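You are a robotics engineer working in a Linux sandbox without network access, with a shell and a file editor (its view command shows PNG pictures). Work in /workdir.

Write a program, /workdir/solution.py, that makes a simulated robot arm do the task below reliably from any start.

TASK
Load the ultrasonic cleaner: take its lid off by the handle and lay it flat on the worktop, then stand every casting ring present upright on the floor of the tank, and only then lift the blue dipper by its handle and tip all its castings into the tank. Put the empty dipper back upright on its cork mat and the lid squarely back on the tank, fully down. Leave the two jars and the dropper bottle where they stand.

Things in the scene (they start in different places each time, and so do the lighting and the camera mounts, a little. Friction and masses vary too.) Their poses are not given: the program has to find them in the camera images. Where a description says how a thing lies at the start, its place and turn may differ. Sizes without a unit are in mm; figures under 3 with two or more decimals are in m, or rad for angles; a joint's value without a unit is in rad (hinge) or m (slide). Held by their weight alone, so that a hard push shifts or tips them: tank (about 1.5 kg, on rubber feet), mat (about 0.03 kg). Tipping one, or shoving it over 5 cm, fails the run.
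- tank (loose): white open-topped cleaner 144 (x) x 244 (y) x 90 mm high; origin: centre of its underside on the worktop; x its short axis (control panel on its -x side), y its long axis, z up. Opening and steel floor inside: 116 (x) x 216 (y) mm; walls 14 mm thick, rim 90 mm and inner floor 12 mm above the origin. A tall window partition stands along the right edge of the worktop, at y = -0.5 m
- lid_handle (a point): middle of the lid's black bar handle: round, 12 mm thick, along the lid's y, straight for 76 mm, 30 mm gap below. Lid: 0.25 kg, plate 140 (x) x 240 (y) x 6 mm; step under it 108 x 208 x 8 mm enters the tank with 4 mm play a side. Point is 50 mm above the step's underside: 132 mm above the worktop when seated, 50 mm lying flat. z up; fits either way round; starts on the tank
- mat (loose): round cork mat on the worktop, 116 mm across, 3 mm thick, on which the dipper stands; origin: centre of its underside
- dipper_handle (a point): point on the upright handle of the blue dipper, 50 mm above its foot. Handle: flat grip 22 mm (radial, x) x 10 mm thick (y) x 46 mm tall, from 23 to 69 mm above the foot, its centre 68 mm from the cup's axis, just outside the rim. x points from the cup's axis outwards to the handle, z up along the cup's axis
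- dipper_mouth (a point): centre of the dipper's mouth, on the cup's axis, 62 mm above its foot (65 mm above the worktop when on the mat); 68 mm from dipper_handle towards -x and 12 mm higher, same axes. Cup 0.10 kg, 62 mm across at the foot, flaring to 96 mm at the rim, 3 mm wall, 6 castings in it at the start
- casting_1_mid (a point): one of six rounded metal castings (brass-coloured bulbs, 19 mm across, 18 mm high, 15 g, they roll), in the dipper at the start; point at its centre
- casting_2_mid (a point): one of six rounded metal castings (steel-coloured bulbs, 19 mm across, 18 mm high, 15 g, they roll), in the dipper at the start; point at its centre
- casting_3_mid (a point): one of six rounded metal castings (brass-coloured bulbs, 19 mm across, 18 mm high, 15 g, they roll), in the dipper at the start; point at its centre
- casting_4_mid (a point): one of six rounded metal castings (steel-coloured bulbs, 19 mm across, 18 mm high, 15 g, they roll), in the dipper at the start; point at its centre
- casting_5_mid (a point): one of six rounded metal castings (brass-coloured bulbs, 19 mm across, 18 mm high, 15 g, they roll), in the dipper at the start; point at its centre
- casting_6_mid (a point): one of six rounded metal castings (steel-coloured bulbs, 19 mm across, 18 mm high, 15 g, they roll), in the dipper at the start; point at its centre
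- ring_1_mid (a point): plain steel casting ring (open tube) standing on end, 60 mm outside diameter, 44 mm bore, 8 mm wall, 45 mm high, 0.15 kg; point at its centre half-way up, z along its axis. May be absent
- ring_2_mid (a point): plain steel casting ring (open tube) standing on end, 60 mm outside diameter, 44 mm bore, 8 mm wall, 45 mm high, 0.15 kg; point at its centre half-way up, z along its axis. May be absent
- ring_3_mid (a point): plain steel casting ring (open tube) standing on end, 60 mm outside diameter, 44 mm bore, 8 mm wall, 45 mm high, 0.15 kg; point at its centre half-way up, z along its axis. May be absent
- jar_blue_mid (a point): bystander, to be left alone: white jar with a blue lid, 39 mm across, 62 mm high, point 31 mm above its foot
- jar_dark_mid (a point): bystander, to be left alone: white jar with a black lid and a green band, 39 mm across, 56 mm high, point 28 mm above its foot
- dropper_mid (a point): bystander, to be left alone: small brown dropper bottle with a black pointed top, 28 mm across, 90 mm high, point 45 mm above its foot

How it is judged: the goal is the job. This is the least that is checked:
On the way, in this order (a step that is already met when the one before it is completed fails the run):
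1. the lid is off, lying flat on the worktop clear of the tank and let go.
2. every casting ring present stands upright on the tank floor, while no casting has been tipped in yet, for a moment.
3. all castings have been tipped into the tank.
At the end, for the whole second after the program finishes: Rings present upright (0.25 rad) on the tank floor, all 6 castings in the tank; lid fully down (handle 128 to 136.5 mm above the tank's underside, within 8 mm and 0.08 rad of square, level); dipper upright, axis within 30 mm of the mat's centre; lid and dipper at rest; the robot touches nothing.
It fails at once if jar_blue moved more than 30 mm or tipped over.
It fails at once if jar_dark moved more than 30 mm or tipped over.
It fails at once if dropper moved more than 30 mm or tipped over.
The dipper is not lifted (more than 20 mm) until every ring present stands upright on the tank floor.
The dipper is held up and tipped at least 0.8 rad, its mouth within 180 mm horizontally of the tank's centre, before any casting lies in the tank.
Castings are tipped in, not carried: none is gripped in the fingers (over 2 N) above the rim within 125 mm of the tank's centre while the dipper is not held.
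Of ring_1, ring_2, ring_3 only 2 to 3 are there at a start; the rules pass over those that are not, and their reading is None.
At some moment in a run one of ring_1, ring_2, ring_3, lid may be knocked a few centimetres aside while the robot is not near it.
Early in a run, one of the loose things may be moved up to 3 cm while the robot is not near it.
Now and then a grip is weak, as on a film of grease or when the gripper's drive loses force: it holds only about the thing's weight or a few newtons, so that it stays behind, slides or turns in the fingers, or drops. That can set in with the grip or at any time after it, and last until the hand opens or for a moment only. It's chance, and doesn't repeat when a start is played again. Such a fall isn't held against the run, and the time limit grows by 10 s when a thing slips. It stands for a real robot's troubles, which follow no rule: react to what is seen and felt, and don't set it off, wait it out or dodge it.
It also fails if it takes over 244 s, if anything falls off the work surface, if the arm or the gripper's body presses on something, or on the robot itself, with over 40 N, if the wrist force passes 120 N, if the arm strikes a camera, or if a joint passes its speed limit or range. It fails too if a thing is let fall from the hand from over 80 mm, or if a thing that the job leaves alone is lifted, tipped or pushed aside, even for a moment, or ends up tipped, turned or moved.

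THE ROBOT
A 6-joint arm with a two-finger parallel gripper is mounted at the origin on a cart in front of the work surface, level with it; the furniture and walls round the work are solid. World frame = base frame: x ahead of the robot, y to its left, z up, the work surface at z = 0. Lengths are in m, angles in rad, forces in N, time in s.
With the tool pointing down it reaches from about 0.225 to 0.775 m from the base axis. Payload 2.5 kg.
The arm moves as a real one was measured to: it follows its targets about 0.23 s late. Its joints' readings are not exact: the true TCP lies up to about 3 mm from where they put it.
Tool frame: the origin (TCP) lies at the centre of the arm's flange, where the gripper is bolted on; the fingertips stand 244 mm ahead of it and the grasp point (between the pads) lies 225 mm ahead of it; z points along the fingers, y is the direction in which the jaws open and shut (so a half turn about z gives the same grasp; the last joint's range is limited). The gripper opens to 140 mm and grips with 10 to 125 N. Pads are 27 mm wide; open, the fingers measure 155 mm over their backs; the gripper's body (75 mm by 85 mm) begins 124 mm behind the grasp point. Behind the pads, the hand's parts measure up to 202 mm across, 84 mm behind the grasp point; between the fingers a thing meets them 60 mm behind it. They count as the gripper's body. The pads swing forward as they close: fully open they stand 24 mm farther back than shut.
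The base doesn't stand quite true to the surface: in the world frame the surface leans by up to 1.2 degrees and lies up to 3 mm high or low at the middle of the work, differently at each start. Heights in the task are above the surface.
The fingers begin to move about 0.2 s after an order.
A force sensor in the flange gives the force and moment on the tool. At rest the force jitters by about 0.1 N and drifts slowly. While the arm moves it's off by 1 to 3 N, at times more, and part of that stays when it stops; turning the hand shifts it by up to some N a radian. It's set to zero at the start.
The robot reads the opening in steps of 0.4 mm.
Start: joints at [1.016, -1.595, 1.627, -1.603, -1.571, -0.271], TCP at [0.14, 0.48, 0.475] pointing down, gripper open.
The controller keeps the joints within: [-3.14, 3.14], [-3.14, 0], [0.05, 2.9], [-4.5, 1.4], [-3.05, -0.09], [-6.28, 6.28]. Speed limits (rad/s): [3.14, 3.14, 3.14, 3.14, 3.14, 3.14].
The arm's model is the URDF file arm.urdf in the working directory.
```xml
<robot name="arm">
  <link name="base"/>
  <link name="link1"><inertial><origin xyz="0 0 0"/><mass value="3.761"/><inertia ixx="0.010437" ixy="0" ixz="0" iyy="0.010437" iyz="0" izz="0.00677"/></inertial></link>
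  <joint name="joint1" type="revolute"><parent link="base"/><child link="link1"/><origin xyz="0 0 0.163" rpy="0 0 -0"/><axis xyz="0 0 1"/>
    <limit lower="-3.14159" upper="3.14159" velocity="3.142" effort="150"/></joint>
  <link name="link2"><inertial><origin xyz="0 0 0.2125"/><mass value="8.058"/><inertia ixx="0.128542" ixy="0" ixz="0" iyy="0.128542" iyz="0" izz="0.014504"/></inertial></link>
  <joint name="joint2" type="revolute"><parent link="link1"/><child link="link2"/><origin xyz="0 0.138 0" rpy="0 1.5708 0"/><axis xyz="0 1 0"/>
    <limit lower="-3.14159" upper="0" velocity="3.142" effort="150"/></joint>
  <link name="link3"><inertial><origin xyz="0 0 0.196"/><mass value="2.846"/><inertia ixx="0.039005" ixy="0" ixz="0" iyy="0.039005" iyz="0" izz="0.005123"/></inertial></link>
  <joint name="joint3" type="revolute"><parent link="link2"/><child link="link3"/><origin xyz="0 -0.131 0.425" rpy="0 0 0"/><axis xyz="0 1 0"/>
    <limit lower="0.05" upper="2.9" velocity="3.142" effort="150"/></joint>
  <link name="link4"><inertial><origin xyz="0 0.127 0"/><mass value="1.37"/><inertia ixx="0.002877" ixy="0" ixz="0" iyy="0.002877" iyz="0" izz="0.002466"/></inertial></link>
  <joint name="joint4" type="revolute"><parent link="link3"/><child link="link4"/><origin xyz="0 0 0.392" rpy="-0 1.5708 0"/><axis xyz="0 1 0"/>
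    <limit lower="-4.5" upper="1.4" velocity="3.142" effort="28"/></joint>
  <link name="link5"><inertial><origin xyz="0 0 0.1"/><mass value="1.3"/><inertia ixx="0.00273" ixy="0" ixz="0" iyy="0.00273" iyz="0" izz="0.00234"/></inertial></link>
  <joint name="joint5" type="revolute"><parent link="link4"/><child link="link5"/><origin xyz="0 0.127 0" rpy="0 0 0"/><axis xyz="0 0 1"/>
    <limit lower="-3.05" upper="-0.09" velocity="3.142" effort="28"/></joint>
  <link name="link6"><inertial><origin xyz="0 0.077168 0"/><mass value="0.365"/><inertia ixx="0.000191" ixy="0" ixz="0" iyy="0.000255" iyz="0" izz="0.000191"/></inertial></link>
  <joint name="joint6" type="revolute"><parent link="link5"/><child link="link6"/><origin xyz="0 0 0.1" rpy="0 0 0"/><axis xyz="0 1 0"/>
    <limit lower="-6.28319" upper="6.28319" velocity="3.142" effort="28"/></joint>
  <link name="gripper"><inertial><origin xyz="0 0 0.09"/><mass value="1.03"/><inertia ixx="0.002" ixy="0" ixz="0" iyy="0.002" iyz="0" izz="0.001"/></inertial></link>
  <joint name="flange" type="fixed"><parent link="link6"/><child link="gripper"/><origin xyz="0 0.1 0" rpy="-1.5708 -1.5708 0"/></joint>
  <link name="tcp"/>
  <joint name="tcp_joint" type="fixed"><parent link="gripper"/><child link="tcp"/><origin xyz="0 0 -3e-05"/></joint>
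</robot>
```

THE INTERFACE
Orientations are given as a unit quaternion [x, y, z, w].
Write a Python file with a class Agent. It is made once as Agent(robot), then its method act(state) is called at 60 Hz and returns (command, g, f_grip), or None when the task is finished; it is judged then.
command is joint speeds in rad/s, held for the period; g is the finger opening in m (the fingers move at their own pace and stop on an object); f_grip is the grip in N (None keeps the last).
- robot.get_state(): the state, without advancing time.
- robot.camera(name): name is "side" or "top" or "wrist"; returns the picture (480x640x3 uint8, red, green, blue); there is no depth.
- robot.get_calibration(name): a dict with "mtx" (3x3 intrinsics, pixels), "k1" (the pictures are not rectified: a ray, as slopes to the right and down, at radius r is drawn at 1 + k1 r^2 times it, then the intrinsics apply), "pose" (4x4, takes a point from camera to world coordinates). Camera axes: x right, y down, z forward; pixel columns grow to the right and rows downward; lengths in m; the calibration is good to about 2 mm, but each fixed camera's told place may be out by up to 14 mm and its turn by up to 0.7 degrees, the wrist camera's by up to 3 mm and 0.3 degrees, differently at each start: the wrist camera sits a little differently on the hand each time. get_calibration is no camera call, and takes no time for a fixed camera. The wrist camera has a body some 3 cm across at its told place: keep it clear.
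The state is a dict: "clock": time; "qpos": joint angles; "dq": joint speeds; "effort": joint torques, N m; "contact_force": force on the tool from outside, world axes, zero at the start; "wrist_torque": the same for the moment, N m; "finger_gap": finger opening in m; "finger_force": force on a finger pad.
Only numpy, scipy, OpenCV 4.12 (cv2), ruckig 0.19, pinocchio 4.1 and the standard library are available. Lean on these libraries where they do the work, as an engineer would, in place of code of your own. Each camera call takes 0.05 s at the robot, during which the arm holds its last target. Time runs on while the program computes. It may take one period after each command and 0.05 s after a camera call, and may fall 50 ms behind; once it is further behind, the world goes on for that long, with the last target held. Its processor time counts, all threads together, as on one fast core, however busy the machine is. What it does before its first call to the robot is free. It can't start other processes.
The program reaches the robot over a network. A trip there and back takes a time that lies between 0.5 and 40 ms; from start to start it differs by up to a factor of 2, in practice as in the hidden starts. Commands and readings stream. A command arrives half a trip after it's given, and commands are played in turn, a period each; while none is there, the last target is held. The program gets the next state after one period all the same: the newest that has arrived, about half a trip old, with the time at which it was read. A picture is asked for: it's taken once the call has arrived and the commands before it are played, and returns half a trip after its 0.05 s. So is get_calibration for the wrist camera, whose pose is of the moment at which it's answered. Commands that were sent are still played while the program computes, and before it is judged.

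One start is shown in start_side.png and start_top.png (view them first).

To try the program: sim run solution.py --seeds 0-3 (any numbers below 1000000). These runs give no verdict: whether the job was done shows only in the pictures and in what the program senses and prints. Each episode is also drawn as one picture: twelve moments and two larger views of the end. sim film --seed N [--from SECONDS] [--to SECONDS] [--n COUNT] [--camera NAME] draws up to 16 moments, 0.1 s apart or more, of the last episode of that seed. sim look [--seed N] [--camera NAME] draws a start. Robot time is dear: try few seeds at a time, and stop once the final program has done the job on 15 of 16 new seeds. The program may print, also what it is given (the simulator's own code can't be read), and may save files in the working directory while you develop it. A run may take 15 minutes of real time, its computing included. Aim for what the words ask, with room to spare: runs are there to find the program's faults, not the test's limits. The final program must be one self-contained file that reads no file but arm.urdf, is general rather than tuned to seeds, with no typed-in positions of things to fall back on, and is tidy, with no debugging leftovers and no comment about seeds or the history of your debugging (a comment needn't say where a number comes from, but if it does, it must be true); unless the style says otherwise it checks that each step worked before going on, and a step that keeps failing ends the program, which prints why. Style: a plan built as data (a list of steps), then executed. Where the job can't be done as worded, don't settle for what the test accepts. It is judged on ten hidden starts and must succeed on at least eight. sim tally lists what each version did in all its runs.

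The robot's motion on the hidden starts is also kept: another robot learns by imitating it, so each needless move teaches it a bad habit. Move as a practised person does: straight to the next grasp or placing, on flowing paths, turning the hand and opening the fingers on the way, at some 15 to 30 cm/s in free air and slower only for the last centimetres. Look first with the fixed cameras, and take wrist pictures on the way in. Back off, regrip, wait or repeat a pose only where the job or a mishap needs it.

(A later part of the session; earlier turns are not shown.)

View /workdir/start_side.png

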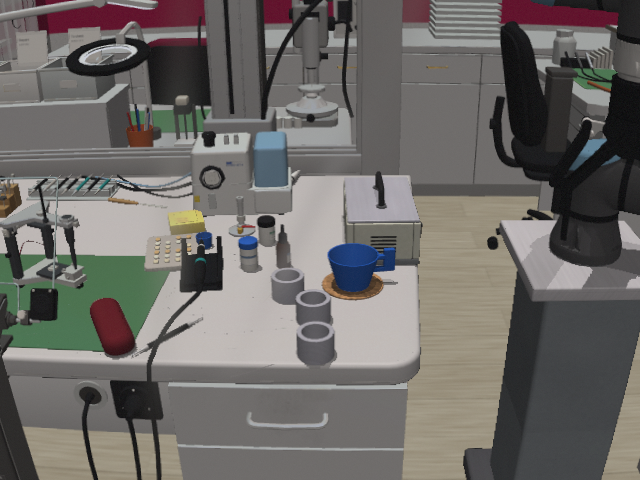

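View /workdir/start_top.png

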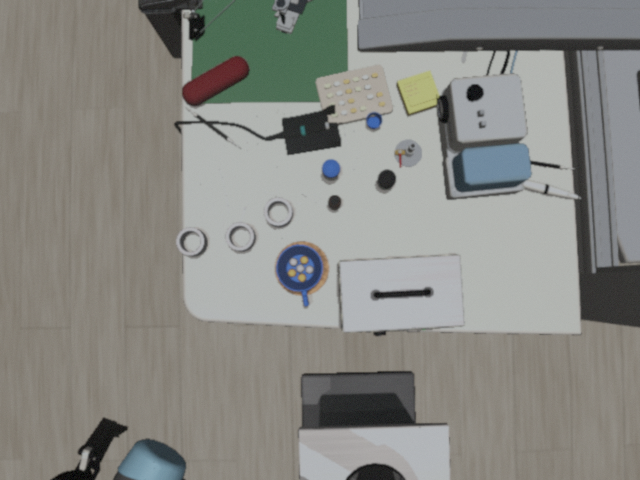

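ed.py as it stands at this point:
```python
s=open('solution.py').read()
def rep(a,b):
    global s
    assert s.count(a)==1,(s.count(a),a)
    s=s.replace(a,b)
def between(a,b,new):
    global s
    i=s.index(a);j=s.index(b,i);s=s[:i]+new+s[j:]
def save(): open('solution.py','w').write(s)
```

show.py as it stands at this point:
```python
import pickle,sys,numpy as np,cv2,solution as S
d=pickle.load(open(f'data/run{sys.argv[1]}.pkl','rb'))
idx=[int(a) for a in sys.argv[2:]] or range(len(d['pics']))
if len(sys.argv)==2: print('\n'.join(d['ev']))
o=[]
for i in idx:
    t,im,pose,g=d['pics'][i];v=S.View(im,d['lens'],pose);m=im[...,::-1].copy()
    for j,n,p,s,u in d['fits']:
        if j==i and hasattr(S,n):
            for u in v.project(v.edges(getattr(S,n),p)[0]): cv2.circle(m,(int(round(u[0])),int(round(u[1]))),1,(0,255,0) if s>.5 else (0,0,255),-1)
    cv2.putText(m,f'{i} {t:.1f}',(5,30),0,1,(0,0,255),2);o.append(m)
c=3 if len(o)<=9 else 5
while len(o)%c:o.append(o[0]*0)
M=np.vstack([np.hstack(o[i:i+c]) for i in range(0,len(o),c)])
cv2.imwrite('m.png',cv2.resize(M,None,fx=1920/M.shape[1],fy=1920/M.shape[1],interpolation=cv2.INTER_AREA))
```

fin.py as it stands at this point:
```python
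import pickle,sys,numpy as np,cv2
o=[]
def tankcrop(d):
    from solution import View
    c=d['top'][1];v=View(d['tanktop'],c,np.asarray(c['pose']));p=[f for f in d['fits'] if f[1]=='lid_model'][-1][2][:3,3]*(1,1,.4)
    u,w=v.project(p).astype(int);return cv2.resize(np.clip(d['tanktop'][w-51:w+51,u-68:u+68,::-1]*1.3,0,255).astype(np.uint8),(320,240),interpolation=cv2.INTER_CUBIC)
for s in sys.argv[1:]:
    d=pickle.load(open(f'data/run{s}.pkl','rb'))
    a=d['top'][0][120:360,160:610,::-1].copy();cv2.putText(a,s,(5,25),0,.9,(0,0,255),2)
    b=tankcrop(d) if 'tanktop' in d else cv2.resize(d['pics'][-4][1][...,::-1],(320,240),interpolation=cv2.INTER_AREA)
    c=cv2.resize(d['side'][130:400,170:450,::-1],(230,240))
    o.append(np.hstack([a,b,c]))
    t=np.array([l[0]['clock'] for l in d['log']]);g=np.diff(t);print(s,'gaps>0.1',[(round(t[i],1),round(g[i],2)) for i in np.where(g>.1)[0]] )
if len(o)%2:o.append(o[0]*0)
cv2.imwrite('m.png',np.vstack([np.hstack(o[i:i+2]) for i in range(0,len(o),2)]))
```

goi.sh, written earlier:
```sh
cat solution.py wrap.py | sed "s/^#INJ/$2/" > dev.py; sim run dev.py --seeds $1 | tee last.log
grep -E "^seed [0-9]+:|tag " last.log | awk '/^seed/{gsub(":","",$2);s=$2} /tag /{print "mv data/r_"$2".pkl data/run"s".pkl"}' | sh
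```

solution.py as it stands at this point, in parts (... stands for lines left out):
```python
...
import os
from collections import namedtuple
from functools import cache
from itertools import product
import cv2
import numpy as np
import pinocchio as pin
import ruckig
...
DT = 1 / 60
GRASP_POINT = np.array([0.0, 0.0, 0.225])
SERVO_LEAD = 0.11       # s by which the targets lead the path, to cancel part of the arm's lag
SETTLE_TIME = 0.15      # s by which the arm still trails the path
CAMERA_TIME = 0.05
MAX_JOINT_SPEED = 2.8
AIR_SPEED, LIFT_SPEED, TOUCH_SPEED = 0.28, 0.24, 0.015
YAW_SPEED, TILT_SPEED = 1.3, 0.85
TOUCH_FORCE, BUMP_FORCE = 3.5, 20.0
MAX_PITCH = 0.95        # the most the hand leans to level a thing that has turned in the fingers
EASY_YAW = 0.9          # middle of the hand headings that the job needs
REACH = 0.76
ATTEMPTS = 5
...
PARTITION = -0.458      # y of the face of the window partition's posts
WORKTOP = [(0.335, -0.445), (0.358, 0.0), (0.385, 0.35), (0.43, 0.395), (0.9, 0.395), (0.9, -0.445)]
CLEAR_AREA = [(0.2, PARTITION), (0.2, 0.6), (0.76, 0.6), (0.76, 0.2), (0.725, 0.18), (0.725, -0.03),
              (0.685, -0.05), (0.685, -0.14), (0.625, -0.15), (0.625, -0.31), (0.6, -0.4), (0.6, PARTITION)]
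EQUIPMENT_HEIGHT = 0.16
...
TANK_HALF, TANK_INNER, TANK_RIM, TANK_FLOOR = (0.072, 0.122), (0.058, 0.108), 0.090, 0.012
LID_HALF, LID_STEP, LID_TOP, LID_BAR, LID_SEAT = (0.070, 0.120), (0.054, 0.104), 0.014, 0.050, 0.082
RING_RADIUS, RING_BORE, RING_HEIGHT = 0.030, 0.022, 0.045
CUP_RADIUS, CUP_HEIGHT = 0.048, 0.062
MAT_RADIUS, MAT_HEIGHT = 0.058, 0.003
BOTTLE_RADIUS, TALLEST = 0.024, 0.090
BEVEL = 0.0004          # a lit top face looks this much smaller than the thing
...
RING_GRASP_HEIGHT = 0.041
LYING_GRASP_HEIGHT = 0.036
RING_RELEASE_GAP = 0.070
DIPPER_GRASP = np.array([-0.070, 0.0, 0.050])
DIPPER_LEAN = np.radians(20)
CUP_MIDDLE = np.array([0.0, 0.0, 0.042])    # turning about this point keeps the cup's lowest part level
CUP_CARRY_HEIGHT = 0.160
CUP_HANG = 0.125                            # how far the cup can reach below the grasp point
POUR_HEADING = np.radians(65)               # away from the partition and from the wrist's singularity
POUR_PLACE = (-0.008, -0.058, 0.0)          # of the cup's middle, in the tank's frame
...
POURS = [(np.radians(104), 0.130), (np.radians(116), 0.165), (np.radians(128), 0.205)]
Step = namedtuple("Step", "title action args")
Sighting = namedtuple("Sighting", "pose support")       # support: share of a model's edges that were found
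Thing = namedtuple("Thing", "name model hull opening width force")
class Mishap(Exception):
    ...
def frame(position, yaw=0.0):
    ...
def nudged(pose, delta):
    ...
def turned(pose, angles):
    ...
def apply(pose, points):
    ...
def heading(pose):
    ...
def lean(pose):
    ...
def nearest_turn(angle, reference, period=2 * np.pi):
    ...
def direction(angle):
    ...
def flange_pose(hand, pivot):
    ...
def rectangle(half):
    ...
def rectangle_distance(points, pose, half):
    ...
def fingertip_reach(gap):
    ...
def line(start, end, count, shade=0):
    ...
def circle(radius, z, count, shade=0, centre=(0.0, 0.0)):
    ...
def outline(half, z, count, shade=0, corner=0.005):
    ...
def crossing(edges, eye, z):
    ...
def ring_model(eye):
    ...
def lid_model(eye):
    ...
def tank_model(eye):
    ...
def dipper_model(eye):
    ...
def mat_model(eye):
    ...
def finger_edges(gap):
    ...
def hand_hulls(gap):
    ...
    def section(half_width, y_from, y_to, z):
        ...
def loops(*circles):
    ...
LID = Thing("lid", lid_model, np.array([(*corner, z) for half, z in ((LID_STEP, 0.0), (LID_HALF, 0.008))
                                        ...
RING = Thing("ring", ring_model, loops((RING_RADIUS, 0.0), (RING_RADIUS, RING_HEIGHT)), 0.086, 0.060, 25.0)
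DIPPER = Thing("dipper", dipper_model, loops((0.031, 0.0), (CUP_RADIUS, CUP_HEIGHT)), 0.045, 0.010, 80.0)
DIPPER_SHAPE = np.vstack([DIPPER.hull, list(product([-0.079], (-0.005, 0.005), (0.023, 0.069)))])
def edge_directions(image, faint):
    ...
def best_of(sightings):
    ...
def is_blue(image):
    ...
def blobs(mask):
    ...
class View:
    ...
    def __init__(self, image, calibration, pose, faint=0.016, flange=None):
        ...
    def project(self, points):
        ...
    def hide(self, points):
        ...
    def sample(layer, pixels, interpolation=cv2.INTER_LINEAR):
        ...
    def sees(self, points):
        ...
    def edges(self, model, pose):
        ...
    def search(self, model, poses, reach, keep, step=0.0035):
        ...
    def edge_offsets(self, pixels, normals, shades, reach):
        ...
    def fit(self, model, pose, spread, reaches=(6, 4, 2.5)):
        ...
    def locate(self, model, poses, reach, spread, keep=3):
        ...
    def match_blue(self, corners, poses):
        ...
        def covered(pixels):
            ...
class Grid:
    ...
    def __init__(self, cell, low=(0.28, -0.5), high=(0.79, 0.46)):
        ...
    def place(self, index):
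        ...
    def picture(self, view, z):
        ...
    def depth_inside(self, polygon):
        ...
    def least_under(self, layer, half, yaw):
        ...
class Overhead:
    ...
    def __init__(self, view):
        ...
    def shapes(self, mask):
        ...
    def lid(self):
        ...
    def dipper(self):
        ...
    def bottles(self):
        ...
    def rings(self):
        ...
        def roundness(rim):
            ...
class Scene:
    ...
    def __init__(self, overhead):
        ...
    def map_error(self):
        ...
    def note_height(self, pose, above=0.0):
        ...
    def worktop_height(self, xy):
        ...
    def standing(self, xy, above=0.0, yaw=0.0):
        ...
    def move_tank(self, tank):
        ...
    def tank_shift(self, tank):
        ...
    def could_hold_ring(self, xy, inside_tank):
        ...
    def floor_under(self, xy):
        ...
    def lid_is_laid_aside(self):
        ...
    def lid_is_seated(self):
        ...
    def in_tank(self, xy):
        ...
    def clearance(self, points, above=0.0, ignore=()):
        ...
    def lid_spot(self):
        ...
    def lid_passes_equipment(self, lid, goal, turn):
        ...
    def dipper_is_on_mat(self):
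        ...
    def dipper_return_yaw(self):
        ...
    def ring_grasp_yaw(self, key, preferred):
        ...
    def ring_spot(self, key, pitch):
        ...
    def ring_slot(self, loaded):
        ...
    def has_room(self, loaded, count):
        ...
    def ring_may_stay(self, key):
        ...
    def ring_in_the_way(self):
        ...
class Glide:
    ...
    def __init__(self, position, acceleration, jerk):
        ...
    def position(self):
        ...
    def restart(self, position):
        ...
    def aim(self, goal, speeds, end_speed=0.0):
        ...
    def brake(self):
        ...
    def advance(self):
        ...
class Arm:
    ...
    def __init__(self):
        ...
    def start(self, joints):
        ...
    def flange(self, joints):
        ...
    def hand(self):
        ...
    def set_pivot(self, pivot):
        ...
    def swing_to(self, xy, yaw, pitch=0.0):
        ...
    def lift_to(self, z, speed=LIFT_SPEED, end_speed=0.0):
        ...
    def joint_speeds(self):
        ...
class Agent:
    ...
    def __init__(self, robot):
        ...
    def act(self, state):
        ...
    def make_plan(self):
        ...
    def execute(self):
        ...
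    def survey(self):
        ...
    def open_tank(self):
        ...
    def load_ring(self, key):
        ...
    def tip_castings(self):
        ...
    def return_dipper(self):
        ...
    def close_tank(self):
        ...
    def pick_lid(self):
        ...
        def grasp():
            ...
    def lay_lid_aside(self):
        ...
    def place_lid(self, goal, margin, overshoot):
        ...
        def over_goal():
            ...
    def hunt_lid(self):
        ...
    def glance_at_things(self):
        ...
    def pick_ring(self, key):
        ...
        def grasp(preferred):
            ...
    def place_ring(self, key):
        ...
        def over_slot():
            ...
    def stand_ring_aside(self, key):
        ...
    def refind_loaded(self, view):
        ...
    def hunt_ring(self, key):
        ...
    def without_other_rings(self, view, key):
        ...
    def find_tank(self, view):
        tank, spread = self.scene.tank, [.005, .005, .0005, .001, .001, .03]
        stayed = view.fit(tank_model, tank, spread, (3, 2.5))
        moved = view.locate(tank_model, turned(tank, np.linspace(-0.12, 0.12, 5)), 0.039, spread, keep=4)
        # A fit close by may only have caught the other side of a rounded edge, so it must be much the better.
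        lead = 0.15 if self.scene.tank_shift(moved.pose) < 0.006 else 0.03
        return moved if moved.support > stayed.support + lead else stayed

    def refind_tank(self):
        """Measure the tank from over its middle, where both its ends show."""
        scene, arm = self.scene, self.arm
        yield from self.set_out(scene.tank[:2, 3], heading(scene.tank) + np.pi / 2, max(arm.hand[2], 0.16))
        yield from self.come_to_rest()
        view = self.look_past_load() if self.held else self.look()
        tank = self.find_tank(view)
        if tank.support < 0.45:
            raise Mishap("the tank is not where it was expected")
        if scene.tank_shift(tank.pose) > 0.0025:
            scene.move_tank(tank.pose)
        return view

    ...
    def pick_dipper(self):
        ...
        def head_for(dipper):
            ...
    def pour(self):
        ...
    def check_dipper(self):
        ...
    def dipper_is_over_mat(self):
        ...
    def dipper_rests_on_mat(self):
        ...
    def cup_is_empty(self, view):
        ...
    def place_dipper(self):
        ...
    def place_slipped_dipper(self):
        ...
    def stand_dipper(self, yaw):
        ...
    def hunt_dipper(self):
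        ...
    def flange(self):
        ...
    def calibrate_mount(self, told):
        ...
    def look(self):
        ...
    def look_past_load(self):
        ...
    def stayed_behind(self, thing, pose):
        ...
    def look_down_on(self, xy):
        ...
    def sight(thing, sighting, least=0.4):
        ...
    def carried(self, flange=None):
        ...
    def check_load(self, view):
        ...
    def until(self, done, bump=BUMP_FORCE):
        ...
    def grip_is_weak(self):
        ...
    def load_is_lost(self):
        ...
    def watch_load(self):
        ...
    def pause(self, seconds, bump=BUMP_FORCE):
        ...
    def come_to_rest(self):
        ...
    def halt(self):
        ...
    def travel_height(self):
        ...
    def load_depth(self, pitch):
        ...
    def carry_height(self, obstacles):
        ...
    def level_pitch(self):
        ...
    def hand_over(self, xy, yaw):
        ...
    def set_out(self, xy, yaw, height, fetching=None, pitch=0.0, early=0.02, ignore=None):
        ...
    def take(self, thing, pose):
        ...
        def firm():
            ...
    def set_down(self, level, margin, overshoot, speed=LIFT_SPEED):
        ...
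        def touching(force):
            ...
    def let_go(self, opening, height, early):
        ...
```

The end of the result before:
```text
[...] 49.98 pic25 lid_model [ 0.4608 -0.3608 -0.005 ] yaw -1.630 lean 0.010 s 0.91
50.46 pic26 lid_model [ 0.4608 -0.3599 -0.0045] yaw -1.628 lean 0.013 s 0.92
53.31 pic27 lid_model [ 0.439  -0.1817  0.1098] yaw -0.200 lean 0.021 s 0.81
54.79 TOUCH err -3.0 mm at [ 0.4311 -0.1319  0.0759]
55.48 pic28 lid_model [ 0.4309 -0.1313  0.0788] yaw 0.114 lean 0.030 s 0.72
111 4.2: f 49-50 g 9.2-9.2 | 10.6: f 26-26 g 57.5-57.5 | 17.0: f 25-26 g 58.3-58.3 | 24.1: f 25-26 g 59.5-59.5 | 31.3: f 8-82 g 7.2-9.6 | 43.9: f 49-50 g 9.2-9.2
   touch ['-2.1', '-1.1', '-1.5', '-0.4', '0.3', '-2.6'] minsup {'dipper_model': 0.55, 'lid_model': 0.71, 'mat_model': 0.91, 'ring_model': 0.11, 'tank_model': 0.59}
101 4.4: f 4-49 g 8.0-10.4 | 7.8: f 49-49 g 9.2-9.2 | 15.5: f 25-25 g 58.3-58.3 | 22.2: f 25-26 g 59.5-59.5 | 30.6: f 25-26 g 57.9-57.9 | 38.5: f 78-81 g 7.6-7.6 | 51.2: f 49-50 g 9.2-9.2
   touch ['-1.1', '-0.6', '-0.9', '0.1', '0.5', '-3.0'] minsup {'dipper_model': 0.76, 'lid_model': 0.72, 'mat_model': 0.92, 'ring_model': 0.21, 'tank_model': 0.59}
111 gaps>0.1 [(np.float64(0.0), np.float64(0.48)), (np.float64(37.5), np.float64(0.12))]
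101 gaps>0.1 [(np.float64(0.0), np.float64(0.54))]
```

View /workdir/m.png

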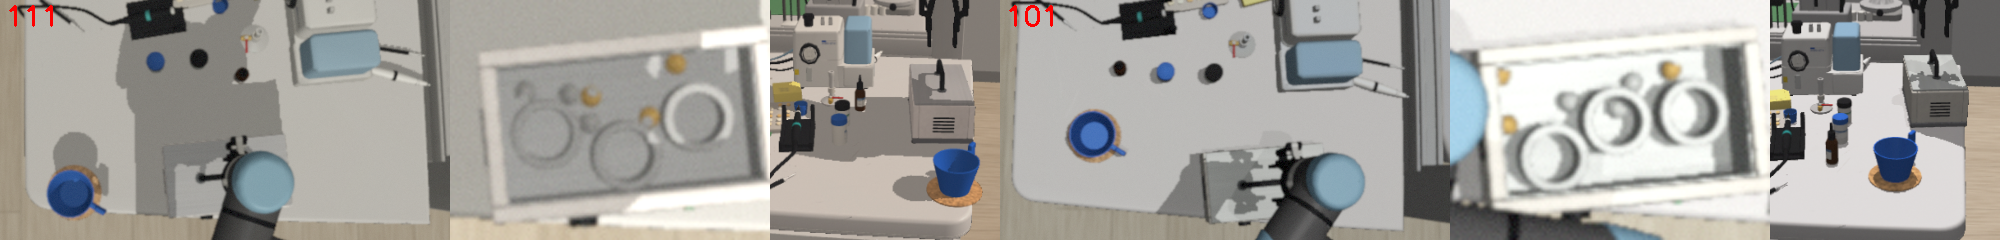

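```bash
cd /workdir; cat > e6.py <<'E'
from ed import *
between('''        # A fit close by may only''','''
    def refind_tank''','''        # A shifted model can match the other edge of a wall, so it must be clearly the better.
        return moved if moved.support > stayed.support + 0.12 else stayed
''')
save()
E
python e6.py; sh goi.sh 11 "INJ={'2310e2':[(3,0.15,9,0.063,10)]};INWARD={'2310e2':(0,0.0,-0.080)}"; python show.py 11 | grep -E "ring|tank|TOUCH" | cut -c1-100; python fin.py 11
```

View /workdir/m.png

```text
seed 11: ran (28.17 s, 1.74 s of it while the program computed)
  peaks (forces smoothed over 0.04 s; joint_speed as a share of its limit): {'wrist_N': 14.69, 'joint_speed': 0.54}
  printed:
    5.2 s, lay the lid on the worktop: the lid slipped from the fingers
    14.8 inject (3, 0.15, 9, 0.063, 10) [ 0.6212  0.2606 -0.0048]
    16.9 s, stand ring 1 in the tank: the ring has turned in the fingers
    24.2 s, stand ring 1 in the tank: the ring is not to be seen
    24.9 s, stand ring 1 in the tank: the ring is not to be seen
    25.6 s, stand ring 1 in the tank: the ring is not to be seen
    26.3 s, stand ring 1 in the tank: the ring is not to be seen
    Stopped: could not stand ring 1 in the tank in 5 attempts.
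    tag 2310e2
seed 11 drawn, picture: /workdir/pics/film_92_11.png
1 run
1.90 pic0 ring_model [0.5813 0.2621 0.0007] yaw 0.000 lean 0.000 s 0.35
1.93 pic0 ring_model [ 0.5579  0.3826 -0.0028] yaw 0.000 lean 0.000 s 0.67
11.28 TOUCH err -3.8 mm at [ 0.48    0.1279 -0.0072]
13.43 pic8 ring_model [ 0.6213  0.2607 -0.0052] yaw 0.000 lean 0.000 s 0.62
16.87 pic9 ring_model [ 0.4364 -0.1068  0.1102] yaw -0.001 lean 0.044 s 0.12
16.87 pic9 ring_model [ 0.4401 -0.0517  0.1347] yaw 0.328 lean 1.301 s 0.39
17.22 pic10 ring_model [ 0.4288 -0.0608  0.1353] yaw 0.345 lean 1.298 s 0.20
17.22 pic10 ring_model [ 0.4266 -0.0626  0.1445] yaw 0.491 lean 1.426 s 0.38
21.60 TOUCH err -7.0 mm at [ 0.5199 -0.356   0.0037]
24.22 pic11 ring_model [ 0.682  -0.2868 -0.0035] yaw 0.000 lean 0.000 s 0.28
24.22 pic11 ring_model [ 0.6776 -0.3498 -0.0027] yaw -0.000 lean 0.000 s 0.24
24.22 pic11 ring_model [ 0.4786 -0.4831 -0.0033] yaw 0.000 lean 0.000 s 0.33
24.22 pic11 ring_model [ 0.68   -0.2363 -0.0026] yaw -0.000 lean 0.000 s 0.35
24.22 pic11 ring_model [ 0.6616 -0.4066 -0.0029] yaw -0.000 lean 0.000 s 0.26
24.22 pic11 ring_model [ 0.4893 -0.4459 -0.0035] yaw 0.000 lean 0.000 s 0.22
24.22 pic11 ring_model [ 0.6783 -0.3418 -0.0026] yaw 0.000 lean 0.000 s 0.24
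24.22 pic11 ring_model [ 0.6796 -0.2512 -0.0038] yaw 0.000 lean 0.000 s 0.31
24.22 pic11 ring_model [ 0.6774 -0.2863  0.0086] yaw -0.000 lean 0.000 s 0.28
24.22 pic11 ring_model [ 0.4789 -0.4787  0.0084] yaw 0.000 lean 0.000 s 0.30
24.22 pic11 ring_model [ 0.6768 -0.3492  0.0085] yaw 0.000 lean 0.000 s 0.19
24.22 pic11 ring_model [ 0.677  -0.2425  0.0087] yaw -0.000 lean 0.000 s 0.33
24.22 pic11 ring_model [ 0.6675 -0.4894  0.009 ] yaw 0.000 lean 0.000 s 0.30
24.22 pic11 ring_model [ 0.6805 -0.4896  0.0093] yaw -0.000 lean 0.000 s 0.29
24.22 pic11 ring_model [ 0.659  -0.4895  0.0102] yaw -0.000 lean 0.000 s 0.31
24.22 pic11 ring_model [ 0.4139 -0.5109  0.0091] yaw 0.000 lean 0.000 s 0.23
24.22 pic11 ring_model [ 0.3992 -0.2629  0.0265] yaw 1.455 lean 1.571 s 0.22
24.22 pic11 ring_model [ 0.4047 -0.2638  0.0266] yaw 1.480 lean 1.571 s 0.20
24.22 pic11 ring_model [ 0.4123 -0.265   0.0267] yaw 1.477 lean 1.571 s 0.22
24.22 pic11 ring_model [ 0.4007 -0.2707  0.0266] yaw 1.501 lean 1.571 s 0.23
24.22 pic11 ring_model [ 0.3958 -0.2657  0.0266] yaw 1.294 lean 1.571 s 0.35
24.22 pic11 ring_model [ 0.4092 -0.2716  0.0265] yaw 1.480 lean 1.571 s 0.19
24.22 pic11 ring_model [ 0.4184 -0.2653  0.0267] yaw 1.463 lean 1.571 s 0.22
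24.22 pic11 ring_model [ 0.406  -0.2691  0.0267] yaw 1.743 lean 1.571 s 0.21
24.22 pic11 ring_model [ 0.3948 -0.2633  0.0394] yaw 1.397 lean 1.571 s 0.21
24.22 pic11 ring_model [ 0.405  -0.2647  0.0389] yaw 1.412 lean 1.571 s 0.18
24.22 pic11 ring_model [ 0.3915 -0.2617  0.0387] yaw 1.254 lean 1.571 s 0.30
24.22 pic11 ring_model [ 0.414  -0.2659  0.0386] yaw 1.507 lean 1.571 s 0.18
24.22 pic11 ring_model [ 0.4013 -0.2705  0.038 ] yaw 1.452 lean 1.571 s 0.20
24.22 pic11 ring_model [ 0.4085 -0.2701  0.0384] yaw 1.725 lean 1.571 s 0.21
24.22 pic11 ring_model [ 0.3909 -0.2676  0.0384] yaw 1.281 lean 1.571 s 0.35
24.22 pic11 ring_model [ 0.4127 -0.2699  0.0393] yaw 1.676 lean 1.571 s 0.21
24.22 pic11 ring_model [ 0.682  -0.2868 -0.0035] yaw 0.000 lean 0.000 s 0.28
24.22 pic11 ring_model [ 0.6776 -0.3498 -0.0027] yaw -0.000 lean 0.000 s 0.24
24.22 pic11 ring_model [ 0.4786 -0.4831 -0.0033] yaw 0.000 lean 0.000 s 0.33
24.22 pic11 ring_model [ 0.68   -0.2363 -0.0026] yaw -0.000 lean 0.000 s 0.35
24.22 pic11 ring_model [ 0.6616 -0.4066 -0.0029] yaw -0.000 lean 0.000 s 0.26
24.22 pic11 ring_model [ 0.4893 -0.4459 -0.0035] yaw 0.000 lean 0.000 s 0.22
24.22 pic11 ring_model [ 0.6783 -0.3418 -0.0026] yaw 0.000 lean 0.000 s 0.24
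24.22 pic11 ring_model [ 0.6796 -0.2512 -0.0038] yaw 0.000 lean 0.000 s 0.31
24.22 pic11 ring_model [ 0.6774 -0.2863  0.0086] yaw -0.000 lean 0.000 s 0.28
24.22 pic11 ring_model [ 0.4789 -0.4787  0.0084] yaw 0.000 lean 0.000 s 0.30
24.22 pic11 ring_model [ 0.6768 -0.3492  0.0085] yaw 0.000 lean 0.000 s 0.19
24.22 pic11 ring_model [ 0.677  -0.2425  0.0087] yaw -0.000 lean 0.000 s 0.33
24.22 pic11 ring_model [ 0.6675 -0.4894  0.009 ] yaw 0.000 lean 0.000 s 0.30
24.22 pic11 ring_model [ 0.6805 -0.4896  0.0093] yaw -0.000 lean 0.000 s 0.29
24.22 pic11 ring_model [ 0.659  -0.4895  0.0102] yaw -0.000 lean 0.000 s 0.31
24.22 pic11 ring_model [ 0.4139 -0.5109  0.0091] yaw 0.000 lean 0.000 s 0.23
24.93 pic12 ring_model [ 0.6795 -0.288  -0.0035] yaw 0.000 lean 0.000 s 0.33
24.93 pic12 ring_model [ 0.6784 -0.3495 -0.0031] yaw 0.000 lean 0.000 s 0.22
24.93 pic12 ring_model [ 0.4797 -0.4838 -0.0029] yaw 0.000 lean 0.000 s 0.28
24.93 pic12 ring_model [ 0.681  -0.2435 -0.0028] yaw 0.000 lean 0.000 s 0.31
24.93 pic12 ring_model [ 0.6808 -0.2338 -0.0024] yaw 0.000 lean 0.000 s 0.35
24.93 pic12 ring_model [ 0.4908 -0.4472 -0.0033] yaw 0.000 lean 0.000 s 0.22
24.93 pic12 ring_model [ 0.662  -0.4066 -0.0021] yaw 0.000 lean 0.000 s 0.22
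24.93 pic12 ring_model [ 0.682  -0.2792 -0.0031] yaw -0.000 lean 0.000 s 0.32
24.93 pic12 ring_model [ 0.6788 -0.2879  0.0082] yaw -0.000 lean 0.000 s 0.28
24.93 pic12 ring_model [ 0.4791 -0.4781  0.0085] yaw 0.000 lean 0.000 s 0.27
24.93 pic12 ring_model [ 0.6808 -0.2912  0.01  ] yaw -0.000 lean 0.000 s 0.35
24.93 pic12 ring_model [ 0.6772 -0.3504  0.0091] yaw 0.000 lean 0.000 s 0.19
24.93 pic12 ring_model [ 0.6774 -0.2436  0.0086] yaw 0.000 lean 0.000 s 0.35
24.93 pic12 ring_model [ 0.671  -0.4899  0.0088] yaw -0.000 lean 0.000 s 0.31
24.93 pic12 ring_model [ 0.4144 -0.5118  0.0087] yaw -0.000 lean 0.000 s 0.22
24.93 pic12 ring_model [ 0.6614 -0.4899  0.0087] yaw 0.000 lean 0.000 s 0.30
24.93 pic12 ring_model [ 0.4014 -0.2628  0.0262] yaw 1.424 lean 1.571 s 0.21
24.93 pic12 ring_model [ 0.4104 -0.2654  0.0267] yaw 1.512 lean 1.571 s 0.19
24.93 pic12 ring_model [ 0.4011 -0.2713  0.028 ] yaw 1.453 lean 1.571 s 0.25
24.93 pic12 ring_model [ 0.4161 -0.2651  0.0267] yaw 1.447 lean 1.571 s 0.20
24.93 pic12 ring_model [ 0.4236 -0.2667  0.0272] yaw 1.471 lean 1.571 s 0.24
24.93 pic12 ring_model [ 0.3959 -0.2653  0.0267] yaw 1.298 lean 1.571 s 0.35
24.93 pic12 ring_model [ 0.4115 -0.269   0.0264] yaw 1.682 lean 1.571 s 0.19
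24.93 pic12 ring_model [ 0.4049 -0.2671  0.0266] yaw 1.686 lean 1.571 s 0.21
24.93 pic12 ring_model [ 0.3938 -0.2622  0.0397] yaw 1.395 lean 1.571 s 0.21
24.93 pic12 ring_model [ 0.405  -0.2632  0.0384] yaw 1.425 lean 1.571 s 0.17
24.93 pic12 ring_model [ 0.413  -0.2649  0.0386] yaw 1.431 lean 1.571 s 0.15
24.93 pic12 ring_model [ 0.3913 -0.2615  0.0396] yaw 1.226 lean 1.571 s 0.31
24.93 pic12 ring_model [ 0.4141 -0.2699  0.0391] yaw 1.677 lean 1.571 s 0.20
24.93 pic12 ring_model [ 0.3999 -0.2706  0.039 ] yaw 1.458 lean 1.571 s 0.19
24.93 pic12 ring_model [ 0.4081 -0.2699  0.0389] yaw 1.682 lean 1.571 s 0.20
24.93 pic12 ring_model [ 0.422  -0.2685  0.0393] yaw 1.518 lean 1.571 s 0.23
24.93 pic12 ring_model [ 0.6795 -0.288  -0.0035] yaw 0.000 lean 0.000 s 0.33
24.93 pic12 ring_model [ 0.6784 -0.3495 -0.0031] yaw 0.000 lean 0.000 s 0.22
24.93 pic12 ring_model [ 0.4797 -0.4838 -0.0029] yaw 0.000 lean 0.000 s 0.28
24.93 pic12 ring_model [ 0.681  -0.2435 -0.0028] yaw 0.000 lean 0.000 s 0.31
24.93 pic12 ring_model [ 0.6808 -0.2338 -0.0024] yaw 0.000 lean 0.000 s 0.35
24.93 pic12 ring_model [ 0.4908 -0.4472 -0.0033] yaw 0.000 lean 0.000 s 0.22
24.93 pic12 ring_model [ 0.662  -0.4066 -0.0021] yaw 0.000 lean 0.000 s 0.22
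24.93 pic12 ring_model [ 0.682  -0.2792 -0.0031] yaw -0.000 lean 0.000 s 0.32
24.93 pic12 ring_model [ 0.6788 -0.2879  0.0082] yaw -0.000 lean 0.000 s 0.28
24.93 pic12 ring_model [ 0.4791 -0.4781  0.0085] yaw 0.000 lean 0.000 s 0.27
24.93 pic12 ring_model [ 0.6808 -0.2912  0.01  ] yaw -0.000 lean 0.000 s 0.35
24.93 pic12 ring_model [ 0.6772 -0.3504  0.0091] yaw 0.000 lean 0.000 s 0.19
24.93 pic12 ring_model [ 0.6774 -0.2436  0.0086] yaw 0.000 lean 0.000 s 0.35
24.93 pic12 ring_model [ 0.671  -0.4899  0.0088] yaw -0.000 lean 0.000 s 0.31
24.93 pic12 ring_model [ 0.4144 -0.5118  0.0087] yaw -0.000 lean 0.000 s 0.22
24.93 pic12 ring_model [ 0.6614 -0.4899  0.0087] yaw 0.000 lean 0.000 s 0.30
25.60 pic13 ring_model [ 0.6824 -0.2871 -0.0033] yaw -0.000 lean 0.000 s 0.31
25.60 pic13 ring_model [ 0.4802 -0.4833 -0.0033] yaw 0.000 lean 0.000 s 0.31
25.60 pic13 ring_model [ 0.6784 -0.3498 -0.0025] yaw 0.000 lean 0.000 s 0.23
25.60 pic13 ring_model [ 0.6827 -0.2362 -0.0034] yaw 0.000 lean 0.000 s 0.31
25.60 pic13 ring_model [ 0.4905 -0.4512 -0.0031] yaw 0.000 lean 0.000 s 0.23
25.60 pic13 ring_model [ 0.6808 -0.2509 -0.0028] yaw -0.000 lean 0.000 s 0.29
25.60 pic13 ring_model [ 0.6816 -0.296  -0.0024] yaw -0.000 lean 0.000 s 0.29
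25.60 pic13 ring_model [ 0.6823 -0.2791 -0.0049] yaw 0.000 lean 0.000 s 0.32
25.60 pic13 ring_model [ 0.6769 -0.2827  0.0088] yaw 0.000 lean 0.000 s 0.29
25.60 pic13 ring_model [ 0.6806 -0.291   0.0097] yaw 0.000 lean 0.000 s 0.33
25.60 pic13 ring_model [ 0.4784 -0.4789  0.0089] yaw 0.000 lean 0.000 s 0.30
25.60 pic13 ring_model [ 0.6747 -0.3491  0.0085] yaw 0.000 lean 0.000 s 0.20
25.60 pic13 ring_model [ 0.6714 -0.4898  0.009 ] yaw -0.000 lean 0.000 s 0.33
25.60 pic13 ring_model [ 0.4912 -0.4497  0.0092] yaw -0.000 lean 0.000 s 0.24
25.60 pic13 ring_model [ 0.4128 -0.5145  0.0085] yaw 0.000 lean 0.000 s 0.22
25.60 pic13 ring_model [ 0.6575 -0.4897  0.009 ] yaw 0.000 lean 0.000 s 0.30
25.60 pic13 ring_model [ 0.4039 -0.2645  0.0267] yaw 1.520 lean 1.571 s 0.24
25.60 pic13 ring_model [ 0.4012 -0.2709  0.027 ] yaw 1.435 lean 1.571 s 0.22
25.60 pic13 ring_model [ 0.4103 -0.2654  0.0264] yaw 1.524 lean 1.571 s 0.23
25.60 pic13 ring_model [ 0.4166 -0.2643  0.0255] yaw 1.484 lean 1.571 s 0.22
25.60 pic13 ring_model [ 0.4228 -0.2645  0.0258] yaw 1.509 lean 1.571 s 0.21
25.60 pic13 ring_model [ 0.4073 -0.2716  0.0274] yaw 1.458 lean 1.571 s 0.20
25.60 pic13 ring_model [ 0.4065 -0.2671  0.0267] yaw 1.682 lean 1.571 s 0.23
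25.60 pic13 ring_model [ 0.395  -0.2651  0.0262] yaw 1.312 lean 1.571 s 0.31
25.60 pic13 ring_model [ 0.3989 -0.2646  0.0388] yaw 1.497 lean 1.571 s 0.20
25.60 pic13 ring_model [ 0.4059 -0.2656  0.0371] yaw 1.516 lean 1.571 s 0.22
25.60 pic13 ring_model [ 0.4131 -0.2658  0.0386] yaw 1.534 lean 1.571 s 0.20
25.60 pic13 ring_model [ 0.398  -0.268   0.0393] yaw 1.402 lean 1.571 s 0.33
25.60 pic13 ring_model [ 0.3928 -0.2631  0.0397] yaw 1.278 lean 1.571 s 0.31
25.60 pic13 ring_model [ 0.4126 -0.2695  0.0385] yaw 1.699 lean 1.571 s 0.21
25.60 pic13 ring_model [ 0.4071 -0.2694  0.0387] yaw 1.683 lean 1.571 s 0.22
25.60 pic13 ring_model [ 0.421  -0.2641  0.0382] yaw 1.476 lean 1.571 s 0.19
25.60 pic13 ring_model [ 0.6824 -0.2871 -0.0033] yaw -0.000 lean 0.000 s 0.31
25.60 pic13 ring_model [ 0.4802 -0.4833 -0.0033] yaw 0.000 lean 0.000 s 0.31
25.60 pic13 ring_model [ 0.6784 -0.3498 -0.0025] yaw 0.000 lean 0.000 s 0.23
25.60 pic13 ring_model [ 0.6827 -0.2362 -0.0034] yaw 0.000 lean 0.000 s 0.31
25.60 pic13 ring_model [ 0.4905 -0.4512 -0.0031] yaw 0.000 lean 0.000 s 0.23
25.60 pic13 ring_model [ 0.6808 -0.2509 -0.0028] yaw -0.000 lean 0.000 s 0.29
25.60 pic13 ring_model [ 0.6816 -0.296  -0.0024] yaw -0.000 lean 0.000 s 0.29
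25.60 pic13 ring_model [ 0.6823 -0.2791 -0.0049] yaw 0.000 lean 0.000 s 0.32
25.60 pic13 ring_model [ 0.6769 -0.2827  0.0088] yaw 0.000 lean 0.000 s 0.29
25.60 pic13 ring_model [ 0.6806 -0.291   0.0097] yaw 0.000 lean 0.000 s 0.33
25.60 pic13 ring_model [ 0.4784 -0.4789  0.0089] yaw 0.000 lean 0.000 s 0.30
25.60 pic13 ring_model [ 0.6747 -0.3491  0.0085] yaw 0.000 lean 0.000 s 0.20
25.60 pic13 ring_model [ 0.6714 -0.4898  0.009 ] yaw -0.000 lean 0.000 s 0.33
25.60 pic13 ring_model [ 0.4912 -0.4497  0.0092] yaw -0.000 lean 0.000 s 0.24
25.60 pic13 ring_model [ 0.4128 -0.5145  0.0085] yaw 0.000 lean 0.000 s 0.22
25.60 pic13 ring_model [ 0.6575 -0.4897  0.009 ] yaw 0.000 lean 0.000 s 0.30
26.29 pic14 ring_model [ 0.6797 -0.2858 -0.0033] yaw -0.000 lean 0.000 s 0.29
26.29 pic14 ring_model [ 0.6785 -0.3497 -0.0027] yaw 0.000 lean 0.000 s 0.21
26.29 pic14 ring_model [ 0.4795 -0.4833 -0.0033] yaw 0.000 lean 0.000 s 0.32
26.29 pic14 ring_model [ 0.6796 -0.2324 -0.0024] yaw -0.000 lean 0.000 s 0.32
26.29 pic14 ring_model [ 0.4904 -0.4508 -0.003 ] yaw 0.000 lean 0.000 s 0.21
26.29 pic14 ring_model [ 0.6614 -0.4062 -0.0022] yaw 0.000 lean 0.000 s 0.28
26.29 pic14 ring_model [ 0.6809 -0.2423 -0.0028] yaw 0.000 lean 0.000 s 0.33
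26.29 pic14 ring_model [ 0.6799 -0.2712 -0.0033] yaw 0.000 lean 0.000 s 0.31
26.29 pic14 ring_model [ 0.6764 -0.2856  0.0095] yaw -0.000 lean 0.000 s 0.26
26.29 pic14 ring_model [ 0.4781 -0.4786  0.0085] yaw -0.000 lean 0.000 s 0.29
26.29 pic14 ring_model [ 0.681  -0.2975  0.0093] yaw 0.000 lean 0.000 s 0.32
26.29 pic14 ring_model [ 0.6783 -0.4893  0.009 ] yaw 0.000 lean 0.000 s 0.30
26.29 pic14 ring_model [ 0.6764 -0.2371  0.0096] yaw -0.000 lean 0.000 s 0.33
26.29 pic14 ring_model [ 0.6792 -0.2806  0.0091] yaw 0.000 lean 0.000 s 0.32
26.29 pic14 ring_model [ 0.671  -0.4897  0.0095] yaw -0.000 lean 0.000 s 0.31
26.29 pic14 ring_model [ 0.6763 -0.3491  0.0084] yaw -0.000 lean 0.000 s 0.20
26.29 pic14 ring_model [ 0.3993 -0.2642  0.0263] yaw 1.486 lean 1.571 s 0.24
26.29 pic14 ring_model [ 0.4048 -0.2649  0.0265] yaw 1.508 lean 1.571 s 0.24
26.29 pic14 ring_model [ 0.4014 -0.2704  0.0259] yaw 1.456 lean 1.571 s 0.23
26.29 pic14 ring_model [ 0.4135 -0.2647  0.0265] yaw 1.504 lean 1.571 s 0.21
26.29 pic14 ring_model [ 0.4216 -0.2652  0.0263] yaw 1.485 lean 1.571 s 0.20
26.29 pic14 ring_model [ 0.3964 -0.2655  0.0263] yaw 1.304 lean 1.571 s 0.35
26.29 pic14 ring_model [ 0.4074 -0.2712  0.0265] yaw 1.470 lean 1.571 s 0.22
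26.29 pic14 ring_model [ 0.4116 -0.2695  0.0277] yaw 1.696 lean 1.571 s 0.20
26.29 pic14 ring_model [ 0.3931 -0.2614  0.0394] yaw 1.377 lean 1.571 s 0.24
26.29 pic14 ring_model [ 0.4075 -0.2657  0.0381] yaw 1.488 lean 1.571 s 0.23
26.29 pic14 ring_model [ 0.4125 -0.2642  0.04  ] yaw 1.419 lean 1.571 s 0.18
26.29 pic14 ring_model [ 0.3912 -0.2621  0.0392] yaw 1.216 lean 1.571 s 0.31
26.29 pic14 ring_model [ 0.4037 -0.2724  0.0371] yaw 1.426 lean 1.571 s 0.23
26.29 pic14 ring_model [ 0.3927 -0.2678  0.0404] yaw 1.382 lean 1.571 s 0.28
26.29 pic14 ring_model [ 0.4143 -0.2698  0.0384] yaw 1.670 lean 1.571 s 0.21
26.29 pic14 ring_model [ 0.4068 -0.269   0.0392] yaw 1.688 lean 1.571 s 0.21
26.29 pic14 ring_model [ 0.6797 -0.2858 -0.0033] yaw -0.000 lean 0.000 s 0.29
26.29 pic14 ring_model [ 0.6785 -0.3497 -0.0027] yaw 0.000 lean 0.000 s 0.21
26.29 pic14 ring_model [ 0.4795 -0.4833 -0.0033] yaw 0.000 lean 0.000 s 0.32
26.29 pic14 ring_model [ 0.6796 -0.2324 -0.0024] yaw -0.000 lean 0.000 s 0.32
26.29 pic14 ring_model [ 0.4904 -0.4508 -0.003 ] yaw 0.000 lean 0.000 s 0.21
26.29 pic14 ring_model [ 0.6614 -0.4062 -0.0022] yaw 0.000 lean 0.000 s 0.28
26.29 pic14 ring_model [ 0.6809 -0.2423 -0.0028] yaw 0.000 lean 0.000 s 0.33
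26.29 pic14 ring_model [ 0.6799 -0.2712 -0.0033] yaw 0.000 lean 0.000 s 0.31
26.29 pic14 ring_model [ 0.6764 -0.2856  0.0095] yaw -0.000 lean 0.000 s 0.26
26.29 pic14 ring_model [ 0.4781 -0.4786  0.0085] yaw -0.000 lean 0.000 s 0.29
26.29 pic14 ring_model [ 0.681  -0.2975  0.0093] yaw 0.000 lean 0.000 s 0.32
26.29 pic14 ring_model [ 0.6783 -0.4893  0.009 ] yaw 0.000 lean 0.000 s 0.30
26.29 pic14 ring_model [ 0.6764 -0.2371  0.0096] yaw -0.000 lean 0.000 s 0.33
26.29 pic14 ring_model [ 0.6792 -0.2806  0.0091] yaw 0.000 lean 0.000 s 0.32
26.29 pic14 ring_model [ 0.671  -0.4897  0.0095] yaw -0.000 lean 0.000 s 0.31
26.29 pic14 ring_model [ 0.6763 -0.3491  0.0084] yaw -0.000 lean 0.000 s 0.20
11 gaps>0.1 [(np.float64(0.0), np.float64(0.52)), (np.float64(16.8), np.float64(0.12)), (np.float64(17.2), np.float64(0.15)), (np.float64(24.2), np.float64(0.38)), (np.float64(24.9), np.float64(0.37)), (np.float64(25.6), np.float64(0.38)), (np.float64(26.2), np.float64(0.37))]
```

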